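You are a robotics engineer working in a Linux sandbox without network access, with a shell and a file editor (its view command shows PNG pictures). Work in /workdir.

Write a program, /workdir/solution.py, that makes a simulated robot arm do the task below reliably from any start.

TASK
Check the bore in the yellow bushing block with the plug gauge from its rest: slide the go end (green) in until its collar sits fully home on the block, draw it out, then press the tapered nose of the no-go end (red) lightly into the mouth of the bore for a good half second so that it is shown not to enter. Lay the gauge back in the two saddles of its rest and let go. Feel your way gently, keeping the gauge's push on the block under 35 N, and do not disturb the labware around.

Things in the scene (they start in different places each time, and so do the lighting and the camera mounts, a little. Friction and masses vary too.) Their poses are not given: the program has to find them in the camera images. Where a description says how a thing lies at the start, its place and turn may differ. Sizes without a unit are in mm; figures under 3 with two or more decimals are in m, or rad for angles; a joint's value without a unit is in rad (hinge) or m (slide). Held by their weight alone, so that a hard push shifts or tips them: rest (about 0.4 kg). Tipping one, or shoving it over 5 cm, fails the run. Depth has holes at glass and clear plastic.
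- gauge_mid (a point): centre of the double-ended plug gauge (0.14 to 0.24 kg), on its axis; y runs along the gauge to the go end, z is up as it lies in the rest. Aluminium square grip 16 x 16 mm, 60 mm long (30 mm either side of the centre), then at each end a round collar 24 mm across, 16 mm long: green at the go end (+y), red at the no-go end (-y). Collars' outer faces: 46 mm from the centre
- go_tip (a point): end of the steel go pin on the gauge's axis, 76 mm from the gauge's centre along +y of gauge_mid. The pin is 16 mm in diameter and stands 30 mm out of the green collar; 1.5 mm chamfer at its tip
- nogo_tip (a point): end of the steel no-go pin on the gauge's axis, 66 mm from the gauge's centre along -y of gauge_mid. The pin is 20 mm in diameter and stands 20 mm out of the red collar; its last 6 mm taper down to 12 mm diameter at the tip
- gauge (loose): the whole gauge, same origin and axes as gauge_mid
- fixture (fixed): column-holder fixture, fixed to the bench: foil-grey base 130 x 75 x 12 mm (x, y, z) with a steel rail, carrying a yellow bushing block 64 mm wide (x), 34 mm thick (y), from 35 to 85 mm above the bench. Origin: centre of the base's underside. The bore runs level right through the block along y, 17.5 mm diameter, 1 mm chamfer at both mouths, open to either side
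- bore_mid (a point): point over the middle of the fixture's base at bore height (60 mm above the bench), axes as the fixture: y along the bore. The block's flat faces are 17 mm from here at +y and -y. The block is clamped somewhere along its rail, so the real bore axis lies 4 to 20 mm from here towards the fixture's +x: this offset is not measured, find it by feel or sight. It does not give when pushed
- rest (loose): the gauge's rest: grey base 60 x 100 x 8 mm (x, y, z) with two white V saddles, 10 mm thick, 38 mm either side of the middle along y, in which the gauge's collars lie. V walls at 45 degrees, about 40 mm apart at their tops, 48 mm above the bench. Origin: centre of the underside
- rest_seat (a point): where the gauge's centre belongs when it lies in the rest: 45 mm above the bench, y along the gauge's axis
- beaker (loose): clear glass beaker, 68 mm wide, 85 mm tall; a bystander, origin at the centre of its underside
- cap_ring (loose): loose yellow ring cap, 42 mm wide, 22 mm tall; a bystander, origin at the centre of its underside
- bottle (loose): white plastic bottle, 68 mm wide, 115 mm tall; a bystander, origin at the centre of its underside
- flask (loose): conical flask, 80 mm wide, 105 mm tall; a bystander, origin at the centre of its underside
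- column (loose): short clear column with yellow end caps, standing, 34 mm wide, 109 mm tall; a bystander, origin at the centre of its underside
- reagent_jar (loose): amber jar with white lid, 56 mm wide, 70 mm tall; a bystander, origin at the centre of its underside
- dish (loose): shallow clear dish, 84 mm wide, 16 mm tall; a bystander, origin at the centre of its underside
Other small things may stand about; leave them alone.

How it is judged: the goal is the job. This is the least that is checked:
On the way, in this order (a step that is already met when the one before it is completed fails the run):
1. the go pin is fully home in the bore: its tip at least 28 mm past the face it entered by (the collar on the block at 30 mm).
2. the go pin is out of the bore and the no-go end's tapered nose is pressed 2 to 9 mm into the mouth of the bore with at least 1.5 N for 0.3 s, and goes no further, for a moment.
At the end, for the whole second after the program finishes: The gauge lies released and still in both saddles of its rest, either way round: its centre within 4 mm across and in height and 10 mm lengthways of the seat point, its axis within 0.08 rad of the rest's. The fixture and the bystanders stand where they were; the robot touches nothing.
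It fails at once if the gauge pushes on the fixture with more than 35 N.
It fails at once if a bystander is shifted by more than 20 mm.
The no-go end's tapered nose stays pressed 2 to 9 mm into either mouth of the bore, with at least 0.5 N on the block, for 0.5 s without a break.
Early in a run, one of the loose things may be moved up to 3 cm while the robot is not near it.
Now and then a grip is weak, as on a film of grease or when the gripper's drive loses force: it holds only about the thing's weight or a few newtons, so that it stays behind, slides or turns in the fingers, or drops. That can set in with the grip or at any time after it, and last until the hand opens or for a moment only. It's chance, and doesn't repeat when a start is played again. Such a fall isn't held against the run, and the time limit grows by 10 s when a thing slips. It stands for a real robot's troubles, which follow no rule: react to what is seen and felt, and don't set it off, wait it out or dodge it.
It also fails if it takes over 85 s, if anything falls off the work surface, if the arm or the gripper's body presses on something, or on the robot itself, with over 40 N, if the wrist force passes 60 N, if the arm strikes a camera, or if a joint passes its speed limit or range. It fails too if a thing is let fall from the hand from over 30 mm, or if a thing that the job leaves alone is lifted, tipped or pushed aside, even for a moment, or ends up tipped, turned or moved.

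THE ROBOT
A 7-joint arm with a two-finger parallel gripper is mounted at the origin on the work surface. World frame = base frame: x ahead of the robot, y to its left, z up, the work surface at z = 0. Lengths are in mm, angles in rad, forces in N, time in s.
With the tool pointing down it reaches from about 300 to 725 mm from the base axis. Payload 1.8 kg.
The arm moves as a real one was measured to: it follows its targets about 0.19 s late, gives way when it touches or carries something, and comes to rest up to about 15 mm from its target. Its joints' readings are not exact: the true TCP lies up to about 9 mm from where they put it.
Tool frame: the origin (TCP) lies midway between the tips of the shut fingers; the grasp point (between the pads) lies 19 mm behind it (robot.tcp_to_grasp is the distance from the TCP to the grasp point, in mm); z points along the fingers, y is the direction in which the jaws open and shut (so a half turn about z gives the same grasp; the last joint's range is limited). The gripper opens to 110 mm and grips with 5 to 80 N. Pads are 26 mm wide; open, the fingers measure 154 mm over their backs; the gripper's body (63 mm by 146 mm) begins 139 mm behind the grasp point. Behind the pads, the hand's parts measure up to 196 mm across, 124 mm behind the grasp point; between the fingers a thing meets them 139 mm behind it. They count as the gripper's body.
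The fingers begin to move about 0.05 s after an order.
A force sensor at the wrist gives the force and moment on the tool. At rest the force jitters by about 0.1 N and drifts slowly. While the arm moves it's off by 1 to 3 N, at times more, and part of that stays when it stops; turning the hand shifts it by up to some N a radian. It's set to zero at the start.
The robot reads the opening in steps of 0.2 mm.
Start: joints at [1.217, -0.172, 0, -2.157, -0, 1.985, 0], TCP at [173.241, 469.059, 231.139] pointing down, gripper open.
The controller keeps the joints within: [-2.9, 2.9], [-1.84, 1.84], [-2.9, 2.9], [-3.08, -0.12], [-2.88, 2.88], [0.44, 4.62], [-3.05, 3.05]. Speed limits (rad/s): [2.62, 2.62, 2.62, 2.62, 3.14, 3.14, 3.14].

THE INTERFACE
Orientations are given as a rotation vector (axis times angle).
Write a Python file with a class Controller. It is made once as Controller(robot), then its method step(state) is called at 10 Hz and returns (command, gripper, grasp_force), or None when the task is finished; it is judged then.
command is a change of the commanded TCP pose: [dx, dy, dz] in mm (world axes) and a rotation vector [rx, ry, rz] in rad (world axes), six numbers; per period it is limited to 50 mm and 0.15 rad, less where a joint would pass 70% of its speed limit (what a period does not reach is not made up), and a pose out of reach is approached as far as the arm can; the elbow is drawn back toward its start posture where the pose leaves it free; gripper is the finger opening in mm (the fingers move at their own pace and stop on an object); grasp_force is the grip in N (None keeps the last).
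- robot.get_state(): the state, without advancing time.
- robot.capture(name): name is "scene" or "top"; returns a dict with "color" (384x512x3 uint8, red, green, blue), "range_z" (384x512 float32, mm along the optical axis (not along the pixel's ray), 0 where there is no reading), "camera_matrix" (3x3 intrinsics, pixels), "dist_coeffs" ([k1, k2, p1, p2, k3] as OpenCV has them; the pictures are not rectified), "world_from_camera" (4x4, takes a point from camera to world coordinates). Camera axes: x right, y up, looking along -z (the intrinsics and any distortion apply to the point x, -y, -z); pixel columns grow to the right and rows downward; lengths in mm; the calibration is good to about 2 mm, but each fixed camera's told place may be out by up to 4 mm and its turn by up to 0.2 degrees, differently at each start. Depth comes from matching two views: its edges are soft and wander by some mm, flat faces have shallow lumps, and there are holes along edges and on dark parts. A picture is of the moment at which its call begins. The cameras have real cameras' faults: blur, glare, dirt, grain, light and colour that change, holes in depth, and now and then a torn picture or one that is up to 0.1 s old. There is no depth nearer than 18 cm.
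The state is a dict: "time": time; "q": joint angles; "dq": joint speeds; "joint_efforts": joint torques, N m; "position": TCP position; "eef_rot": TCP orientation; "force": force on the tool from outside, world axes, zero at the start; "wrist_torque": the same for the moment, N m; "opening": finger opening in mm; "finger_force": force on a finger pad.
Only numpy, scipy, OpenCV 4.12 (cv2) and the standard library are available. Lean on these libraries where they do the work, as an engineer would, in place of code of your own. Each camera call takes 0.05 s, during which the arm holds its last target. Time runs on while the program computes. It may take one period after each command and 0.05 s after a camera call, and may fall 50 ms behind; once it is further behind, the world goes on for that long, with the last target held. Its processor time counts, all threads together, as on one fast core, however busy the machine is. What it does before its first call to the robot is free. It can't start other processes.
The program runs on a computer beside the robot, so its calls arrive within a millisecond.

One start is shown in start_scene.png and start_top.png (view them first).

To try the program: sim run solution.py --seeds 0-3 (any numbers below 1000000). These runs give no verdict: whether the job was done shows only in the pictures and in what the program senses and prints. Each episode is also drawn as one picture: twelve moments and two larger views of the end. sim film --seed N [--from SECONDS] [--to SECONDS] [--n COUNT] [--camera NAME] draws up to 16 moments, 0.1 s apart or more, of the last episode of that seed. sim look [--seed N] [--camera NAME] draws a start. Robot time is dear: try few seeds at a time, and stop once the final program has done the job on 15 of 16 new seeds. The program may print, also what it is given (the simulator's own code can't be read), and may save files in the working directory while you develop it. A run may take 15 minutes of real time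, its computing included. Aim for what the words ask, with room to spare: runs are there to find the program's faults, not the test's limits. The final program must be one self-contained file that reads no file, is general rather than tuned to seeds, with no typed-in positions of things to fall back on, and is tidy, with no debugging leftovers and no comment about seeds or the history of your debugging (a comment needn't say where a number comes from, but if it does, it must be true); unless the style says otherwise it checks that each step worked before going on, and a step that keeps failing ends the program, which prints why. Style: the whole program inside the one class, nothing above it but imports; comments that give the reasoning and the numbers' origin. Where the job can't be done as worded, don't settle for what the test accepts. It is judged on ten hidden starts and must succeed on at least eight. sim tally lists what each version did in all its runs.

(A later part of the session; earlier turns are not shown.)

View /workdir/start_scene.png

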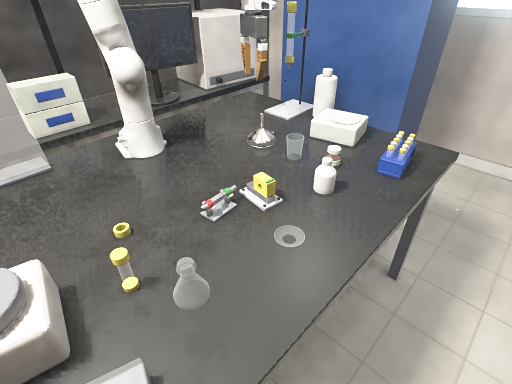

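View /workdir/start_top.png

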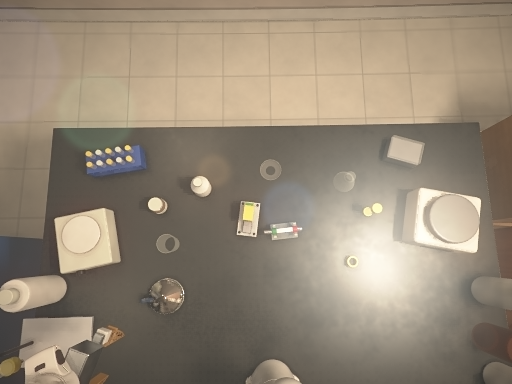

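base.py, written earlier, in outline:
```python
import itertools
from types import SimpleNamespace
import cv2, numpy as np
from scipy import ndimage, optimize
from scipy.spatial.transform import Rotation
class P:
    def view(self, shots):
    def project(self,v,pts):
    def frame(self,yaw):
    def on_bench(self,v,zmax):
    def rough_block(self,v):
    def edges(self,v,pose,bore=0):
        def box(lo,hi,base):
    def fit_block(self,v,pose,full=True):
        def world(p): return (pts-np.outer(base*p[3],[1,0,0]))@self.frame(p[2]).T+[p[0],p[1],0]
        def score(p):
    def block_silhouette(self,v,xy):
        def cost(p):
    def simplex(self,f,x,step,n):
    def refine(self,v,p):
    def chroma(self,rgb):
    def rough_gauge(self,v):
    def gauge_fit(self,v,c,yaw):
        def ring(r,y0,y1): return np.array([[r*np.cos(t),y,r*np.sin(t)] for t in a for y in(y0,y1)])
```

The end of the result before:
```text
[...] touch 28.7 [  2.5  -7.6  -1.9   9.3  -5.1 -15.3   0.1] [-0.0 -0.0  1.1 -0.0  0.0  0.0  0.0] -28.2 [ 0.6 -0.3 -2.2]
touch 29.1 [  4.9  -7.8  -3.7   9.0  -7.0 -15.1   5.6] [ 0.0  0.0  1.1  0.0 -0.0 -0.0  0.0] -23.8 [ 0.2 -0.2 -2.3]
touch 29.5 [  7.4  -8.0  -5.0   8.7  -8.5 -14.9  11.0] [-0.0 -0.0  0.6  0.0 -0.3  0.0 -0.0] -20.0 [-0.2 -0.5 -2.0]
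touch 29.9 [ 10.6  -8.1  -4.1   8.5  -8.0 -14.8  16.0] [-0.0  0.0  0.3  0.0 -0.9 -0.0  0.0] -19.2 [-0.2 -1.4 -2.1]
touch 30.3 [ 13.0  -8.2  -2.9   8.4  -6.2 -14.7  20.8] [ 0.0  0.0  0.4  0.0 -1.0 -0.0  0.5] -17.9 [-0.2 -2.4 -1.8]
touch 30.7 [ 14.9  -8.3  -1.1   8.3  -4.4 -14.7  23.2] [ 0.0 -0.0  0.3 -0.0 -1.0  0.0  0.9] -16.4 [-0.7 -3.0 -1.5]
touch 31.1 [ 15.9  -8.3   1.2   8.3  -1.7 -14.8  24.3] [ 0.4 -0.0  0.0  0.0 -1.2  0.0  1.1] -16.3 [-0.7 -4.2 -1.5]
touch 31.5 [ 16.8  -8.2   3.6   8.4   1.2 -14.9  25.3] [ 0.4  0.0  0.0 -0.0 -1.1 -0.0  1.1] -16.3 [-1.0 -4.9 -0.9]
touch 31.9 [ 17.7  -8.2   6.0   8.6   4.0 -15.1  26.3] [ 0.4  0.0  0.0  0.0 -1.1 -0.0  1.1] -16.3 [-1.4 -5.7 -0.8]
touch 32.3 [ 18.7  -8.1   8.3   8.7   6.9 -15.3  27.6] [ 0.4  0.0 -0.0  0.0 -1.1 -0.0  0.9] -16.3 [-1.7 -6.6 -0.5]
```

```bash
cd /workdir; cat > t5.py <<'E'
from base import *
import pickle,glob
np.set_printoptions(precision=2,suppress=True,linewidth=200)
DH=[(0,333,0),(0,0,-1),(0,316,1),(82.5,0,1),(-82.5,384,-1),(0,0,1),(88,0,1)]
def fk(q):
    R=np.eye(3);p=np.zeros(3);Rs=[];o=[]
    for (a,d,t),qi in zip(DH,q):
        p=p+R[:,0]*a;R=R@Rotation.from_euler('XZ',[t*np.pi/2,qi]).as_matrix();p=p+R[:,2]*d;Rs.append(R);o.append(p/1000)
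    return np.array(Rs),np.array(o)
for lever in (0,.107,.2,.348):
  A=[];B=[];V=[];G=[]
  for k,f in enumerate(sorted(glob.glob('data/e*.pkl'))):
    log,pics=pickle.load(open(f,'rb'))
    for i,(tag,st,c,cR) in enumerate(log):
        if st['time']<9 or abs(st['dq']).max()>.05 or np.linalg.norm(c-log[i-2][2])>3: continue
        Rs,o=fk(st['q']);ax=Rs[:,:,2];p=st['position']/1000
        J=np.vstack([np.cross(ax,p-o).T,ax.T]);Jf=np.vstack([np.cross(ax,o[6]+ax[6]*lever-o).T,ax.T])
        cc=.5*log[i-1][2]+.5*c
        e=np.r_[cc/1000-p,(Rotation.from_rotvec(cR)*Rotation.from_rotvec(st['eef_rot']).inv()).as_rotvec()]
        dq=np.linalg.pinv(J)@e;v=st['q']-log[i-1][1]['q']
        cols=[np.diag(dq),(Jf[:3].T@Jf[:3]@dq)[:,None],(Jf[3:].T@Jf[3:]@dq)[:,None],-np.diag(v*10),-(Jf[:3].T@Jf[:3]@v*10)[:,None]]
        g=[]
        for l in range(7):
            m=(np.arange(7)<=l)
            g.append(np.cross(ax,o[l]-o)[:,2]*m)
            for a in range(3): g.append(np.cross(ax,Rs[l][:,a])[:,2]*m)
        A.append(np.hstack(cols+[np.array(g).T]));B.append(st['joint_efforts']);V.append(v);G.append((Jf[:3].T@st['force']))
  A=np.array(A);B=np.array(B);V=np.array(V)
  x=np.linalg.lstsq(A.reshape(-1,A.shape[2]),B.ravel(),rcond=1e-6)[0]
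  print(lever,x[:17],(A@x-B).std(0))
  if lever==.107:
    pd=A[:,:,:17]@x[:17];free=abs(np.array(G)).max(1)<.5
    for j in range(7): print(j,[ (np.median(pd[m,j]).round(2),m.sum()) for m in (free&(V[:,j]>4e-4),free&(V[:,j]<-4e-4)) if m.any()])
E
python3 t5.py
```

```text
0 [  2.67   6.83 -61.27  27.66 -30.61  21.38   8.14 485.24  21.43 -36.75 -17.39 -60.84   1.1   28.2   13.23  -4.08 117.  ] [0.31 0.19 0.41 0.15 0.15 0.15 0.06]
0.107 [ 15.28  22.04 -30.83  22.24  12.63  26.31   9.31 422.21  17.51 -47.04  -6.68 -47.9    1.71  -3.03   5.77  -3.29  90.21] [0.27 0.14 0.35 0.12 0.12 0.05 0.05]
0 [(np.float64(-0.41), np.int64(92))]
1 [(np.float64(-0.09), np.int64(8)), (np.float64(-1.88), np.int64(32))]
2 [(np.float64(0.45), np.int64(75))]
3 [(np.float64(-0.18), np.int64(26))]
4 [(np.float64(0.48), np.int64(2))]
5 [(np.float64(0.73), np.int64(6)), (np.float64(-0.53), np.int64(10))]
6 [(np.float64(0.43), np.int64(4))]
0.2 [ 45.38  31.24   2.22  20.03  39.17  28.41   9.91 355.29  15.49 -51.33  -0.81 -39.27   2.76 -23.2    0.65  -2.9   69.47] [0.31 0.14 0.32 0.13 0.15 0.08 0.05]
0.348 [ 92.04  40.17  44.91  19.02  63.74  29.68  10.4  269.4   13.86 -53.33   4.81 -29.73   5.   -43.08  -4.83  -2.62  42.03] [0.37 0.2  0.32 0.17 0.2  0.15 0.05]
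```

```bash
cd /workdir; cat > exp2.py <<'E'
import numpy as np
from collections import deque
from scipy.spatial.transform import Rotation
class Controller:
    LINKS=((0,.333,0),(0,0,-1),(0,.316,1),(.0825,0,1),(-.0825,.384,-1),(0,0,1),(.088,0,1))
    def __init__(s,robot):
        s.g=s.run();s.ref=None;s.par=(0,0,2e-3,0);s.err=[]
    def model(s,q,tcp):
        R=np.eye(3);p=np.zeros(3);ax=[];o=[]
        for (a,d,t),qi in zip(s.LINKS,q):
            p=p+R[:,0]*a;R=R@Rotation.from_euler('XZ',[t*np.pi/2,qi]).as_matrix();p=p+R[:,2]*d;ax.append(R[:,2]);o.append(p)
        ax,o=np.array(ax),np.array(o)
        J=np.vstack([np.cross(ax,tcp/1000-o).T*1000,ax.T]);Jf=np.vstack([np.cross(ax,p+ax[6]*.107-o).T,ax.T])
        K=np.diag([40,30,50,25,35,25,10.])+Jf.T@np.diag([400]*3+[15.]*3)@Jf
        return J,J@np.linalg.inv(K)
    def step(s,st):
        R=Rotation.from_rotvec(st['eef_rot'])
        M=R.as_matrix();yaw=np.arctan2(M[1,0],M[0,0])
        s.x=np.r_[st['position'],0,0,yaw];s.x[3:]+=(R*s.rot(s.x).inv()).as_rotvec()
        if s.ref is None:
            s.ref=s.x.copy();s.u=s.x.copy();s.h=deque([s.x.copy()]*3,3);s.I=np.zeros(6)
        try: next(s.g)
        except StopIteration: return None
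        ff,ki,eps,kp=s.par
        e=.8*s.h[0]+.2*s.h[1]-s.x;v=s.ref-s.h[2];s.h.append(s.ref.copy());s.err.append(e)
        J,C=s.model(st['q'],st['position'])
        lim=np.array([4,4,4,.012,.012,.012])
        ec=np.clip(e,-lim,lim)
        s.I+=ki*ec*(1 if np.linalg.norm(v[:3])<4 else 0)
        dq=np.linalg.pinv(J)@(2*v+ec)
        u=s.ref+s.I+kp*ec+ff*C@(np.array([.4,1.2,.4,.9,.6,.5,.38])*np.tanh(dq/eps))
        c=np.r_[u[:3]-s.u[:3],(s.rot(u)*s.rot(s.u).inv()).as_rotvec()];s.u=u
        return c,60,None
    def rot(s,x): return Rotation.from_rotvec([x[3],x[4],0])*Rotation.from_euler('xz',[np.pi,x[5]])
    def go(s,p,n,wait=0,smooth=True):
        a=s.ref.copy()
        for i in range(1,n+1):
            s.ref=a+(np.array(p)-a)*((1-np.cos(np.pi*i/n))/2 if smooth else i/n);yield
        for i in range(wait): yield
    def run(s):
        np.set_printoptions(precision=1,suppress=True,linewidth=200,floatmode='fixed')
        b=np.array([600,-100,160,0,0,1.7]);X,Y,Z=np.eye(6)[:3]
        yield from s.go(b+Z*60,28)
        for par in [(0,.25,2e-3,.4),(.8,.15,2e-3,0),(.8,.15,4e-3,.3),(1,.1,3e-3,0),(.6,.2,1e-3,.3),(.9,.08,1.5e-3,.2)]:
            s.par=par;s.I*=0;print(par)
            for name,t,n,w,sm in(('down',b,9,8,1),('adv',b+Y*20-X*3,13,0,0),('sweep',b+Y*20-X*17,14,0,0),('up',b+Y*20-X*17+Z*4,4,0,0),('back',b+Y*20-X*3+Z*4,14,0,0),('dn',b+Y*20-X*3-Z*4,8,0,0),('sweep',b+Y*20-X*17-Z*4,14,8,0),('up',b+Z*60,9,4,1)):
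                s.err=[];yield from s.go(t,n,w,sm);e=np.array(s.err)*[1,1,1,1e3,1e3,1e3]
                print('  %6s'%name,'max',abs(e).max(0),'rms',np.sqrt((e**2).mean(0)),'end',e[-1])
E
sim run exp2.py --seeds 3
```

```text
seed 3: ran (67.1 s)
  peaks (forces smoothed over 0.04 s; joint_speed as a share of its limit): {'wrist_N': 1.01, 'joint_speed': 0.35}
  printed:
    (0, 0.25, 0.002, 0.4)
        down max [ 7.0  2.6  4.2 10.1 17.9 19.1] rms [ 3.1  1.2  2.6  7.1 11.9  8.6] end [-2.8 -1.4  2.0 -8.5 -1.8  3.8]
         adv max [ 3.5  2.9  0.7 12.8  2.4 16.3] rms [1.7 1.4 0.5 7.4 1.1 9.4] end [ 0.0 -0.1 -0.2 -1.7 -0.0 -2.4]
       sweep max [0.4 0.6 0.3 1.5 0.4 1.8] rms [0.2 0.4 0.1 0.8 0.2 0.9] end [-0.0 -0.2  0.0 -0.5 -0.1 -0.1]
          up max [0.1 0.2 0.2 0.6 1.0 0.1] rms [0.1 0.1 0.1 0.5 0.5 0.1] end [ 0.1 -0.1  0.1 -0.5  1.0 -0.1]
        back max [ 4.1  1.0  3.0  1.1 14.2  0.5] rms [2.2 0.6 1.3 0.6 8.4 0.4] end [-0.4  0.0  0.4  0.9  8.1 -0.2]
          dn max [0.9 0.2 1.4 0.6 4.5 0.2] rms [0.5 0.1 1.0 0.4 2.6 0.2] end [ 0.1  0.2 -0.8 -0.2 -3.7  0.2]
       sweep max [ 2.9  0.7  3.6  0.9 11.3  0.7] rms [1.4 0.3 1.4 0.5 6.3 0.5] end [ 0.4 -0.1  0.3 -0.1  0.3 -0.1]
          up max [ 1.9  1.2  5.2  4.7 24.3 20.4] rms [ 0.7  0.7  2.7  3.3 17.0 12.5] end [ 1.9 -0.1 -2.4  3.9 18.8 14.9]
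    (0.8, 0.15, 0.002, 0)
        down max [ 2.7  0.3  3.3  3.3 15.3 11.9] rms [1.7 0.2 2.3 1.3 8.7 4.4] end [ 0.6  0.1  2.0  0.6 -3.8  1.5]
         adv max [1.5 1.0 1.8 3.5 3.4 6.6] rms [0.9 0.6 0.7 1.8 1.4 3.9] end [-0.3  0.5 -0.1 -3.5 -0.2 -1.4]
       sweep max [0.4 1.7 0.1 3.9 0.5 0.8] rms [0.3 1.1 0.1 3.8 0.3 0.3] end [-0.1 -1.7 -0.1 -3.3  0.2 -0.1]
          up max [1.1 1.7 0.3 2.8 1.5 0.7] rms [0.7 1.7 0.2 2.3 0.9 0.6] end [-1.1 -1.7  0.2 -2.0  1.5 -0.7]
        back max [1.6 1.6 1.0 1.9 7.8 1.2] rms [0.8 1.1 0.6 1.1 5.3 0.9] end [ 0.2  0.0  0.0 -1.0  2.1  0.0]
          dn max [1.7 0.4 0.6 1.7 5.9 0.5] rms [1.1 0.4 0.3 1.2 3.1 0.3] end [ 1.7  0.3 -0.6 -1.7 -5.9  0.5]
       sweep max [1.9 1.1 1.6 1.7 6.2 1.3] rms [1.1 0.6 0.7 1.0 3.0 0.7] end [ 0.0 -0.6  0.3 -0.6 -1.5  1.3]
          up max [ 0.4  0.9  3.0  3.7 13.8  7.7] rms [0.2 0.5 1.8 2.4 9.0 5.6] end [ 0.0  0.1 -2.3  3.1  9.9  4.5]
    (0.8, 0.15, 0.004, 0.3)
        down max [2.4 0.1 3.2 2.6 9.5 3.4] rms [1.2 0.1 2.2 1.4 6.6 2.5] end [ 1.2  0.1  2.2  1.5 -5.0  1.7]
         adv max [1.3 1.7 2.1 1.7 4.8 6.3] rms [0.9 1.2 0.9 1.2 2.3 3.6] end [-0.2  0.4 -0.2 -1.4 -1.0 -2.2]
       sweep max [0.7 1.1 0.4 1.6 1.4 2.8] rms [0.3 0.6 0.2 1.5 0.8 2.2] end [-0.3 -1.1 -0.1 -1.3  0.2 -2.1]
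          up max [1.1 1.4 0.4 1.3 1.1 2.1] rms [0.8 1.3 0.3 1.2 0.7 2.1] end [-1.1 -1.3  0.4 -1.2  1.1 -2.1]
        back max [1.5 1.3 1.4 1.0 7.9 2.1] rms [0.8 0.7 0.9 0.7 5.2 1.3] end [ 0.0  0.3  0.1 -1.0  2.7  0.2]
          dn max [1.8 0.6 0.5 2.1 5.2 1.0] rms [1.1 0.5 0.4 1.5 2.9 1.0] end [ 1.8  0.4 -0.4 -2.1 -5.2  0.9]
       sweep max [1.6 1.4 1.6 2.1 5.2 1.5] rms [0.8 0.8 0.8 1.7 2.7 0.7] end [-0.2 -0.9  0.2 -1.3 -1.7  1.5]
          up max [ 0.8  1.4  3.1  3.2 11.8  8.6] rms [0.4 0.8 1.9 2.0 7.8 6.4] end [-0.1 -0.4 -1.9  2.5  7.2  5.4]
    (1, 0.1, 0.003, 0)
        down max [2.8 0.7 4.2 2.0 9.2 4.4] rms [1.4 0.4 2.8 1.0 6.4 1.9] end [ 1.5 -0.1  2.1  1.1 -5.5  1.5]
         adv max [1.5 1.9 2.1 1.2 5.4 2.6] rms [0.7 1.3 1.0 0.9 2.8 1.6] end [-0.1  0.7  0.0 -1.2 -0.8 -0.7]
       sweep max [0.3 0.8 0.2 1.4 0.7 1.8] rms [0.2 0.5 0.1 1.3 0.4 1.6] end [-0.2 -0.8 -0.1 -1.2  0.3 -1.8]
          up max [0.9 1.1 0.4 1.3 0.6 1.8] rms [0.6 1.1 0.3 1.2 0.4 1.8] end [-0.9 -1.1  0.4 -1.1  0.5 -1.8]
        back max [1.7 1.1 1.0 1.0 6.6 1.8] rms [0.9 0.6 0.5 0.7 4.6 1.4] end [-0.3  0.3  0.1 -1.0  2.6 -0.4]
          dn max [1.2 0.6 0.5 1.8 3.4 0.5] rms [0.8 0.5 0.4 1.4 2.2 0.4] end [ 1.0  0.4 -0.5 -1.8 -3.4  0.3]
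       sweep max [0.9 1.5 0.7 1.8 2.9 0.8] rms [0.4 0.9 0.3 1.5 2.0 0.3] end [-0.1 -1.1  0.3 -1.4 -2.0  0.8]
          up max [1.2 1.2 2.2 2.8 9.8 5.9] rms [0.5 0.8 1.4 1.8 6.0 4.3] end [-1.2 -0.4 -1.6  2.3  6.6  4.0]
    (0.6, 0.2, 0.001, 0.3)
        down max [ 2.1  0.7  3.3  1.9 11.1  3.4] rms [1.1 0.5 1.8 1.1 6.6 2.8] end [-0.3  0.4  0.5  1.7 -1.1  0.9]
         adv max [0.9 2.1 0.3 1.7 1.4 8.3] rms [0.5 1.3 0.2 1.2 0.8 4.6] end [ 0.0  0.1 -0.0 -1.3 -0.3 -2.4]
       sweep max [0.4 1.3 0.1 1.5 0.3 1.8] rms [0.2 0.7 0.1 1.4 0.1 0.7] end [-0.1 -1.3 -0.0 -1.3  0.1 -0.4]
          up max [1.1 1.6 0.5 1.3 2.2 0.4] rms [0.7 1.4 0.3 1.2 1.2 0.3] end [-1.1 -1.2 -0.2 -0.9  2.2  0.2]
        back max [2.0 0.9 1.3 1.0 7.4 1.0] rms [1.3 0.5 0.7 0.5 5.2 1.0] end [ 0.3  0.6  0.5 -1.0  1.4  1.0]
          dn max [1.7 0.8 0.4 2.1 6.2 1.0] rms [1.0 0.5 0.3 1.5 3.1 0.6] end [ 1.7 -0.2 -0.3 -2.1 -6.2 -0.6]
       sweep max [2.6 1.1 2.2 2.3 7.5 1.4] rms [1.4 0.7 1.0 1.5 3.3 0.8] end [ 0.3 -0.7 -0.3 -0.9 -0.2  1.4]
          up max [ 0.8  1.4  4.5  3.6 14.2  8.2] rms [0.5 0.7 2.3 2.3 9.5 6.0] end [ 0.7 -0.1 -2.1  2.8  9.0  4.1]
    (0.9, 0.08, 0.0015, 0.2)
        down max [2.3 0.2 3.8 2.3 9.1 2.9] rms [1.1 0.1 2.5 1.2 6.1 1.6] end [ 1.1  0.0  2.0  1.4 -4.2  1.1]
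         adv max [1.1 1.3 2.0 1.4 4.2 2.8] rms [0.6 0.9 1.1 1.0 2.7 1.7] end [-0.1  0.6  0.5 -1.2 -1.6 -1.0]
       sweep max [0.4 0.8 0.4 1.4 1.5 1.1] rms [0.3 0.5 0.3 1.3 0.9 0.8] end [-0.2 -0.8  0.1 -1.2 -0.5 -0.7]
          up max [1.3 1.1 0.4 1.2 1.7 0.7] rms [0.9 1.0 0.2 1.1 1.0 0.7] end [-1.3 -1.1 -0.2 -0.9  1.7 -0.7]
        back max [1.8 1.0 0.8 0.8 5.0 0.7] rms [0.8 0.7 0.3 0.6 4.1 0.7] end [ 0.1  0.3  0.1 -0.8  2.7 -0.3]
          dn max [1.3 0.6 0.4 1.8 3.7 0.4] rms [0.8 0.5 0.2 1.3 2.5 0.3] end [ 1.1  0.3 -0.4 -1.8 -3.7  0.4]
       sweep max [0.8 1.2 0.6 1.7 3.3 1.1] rms [0.4 0.8 0.3 1.4 2.2 0.6] end [-0.0 -1.0  0.2 -1.2 -1.2  1.1]
          up max [0.8 1.2 2.3 2.6 9.0 4.0] rms [0.4 0.8 1.4 1.6 5.6 2.9] end [-0.8 -0.1 -1.4  2.1  5.7  2.5]
seed 3 drawn, picture: /workdir/pics/film_27_3.png
1 run
```

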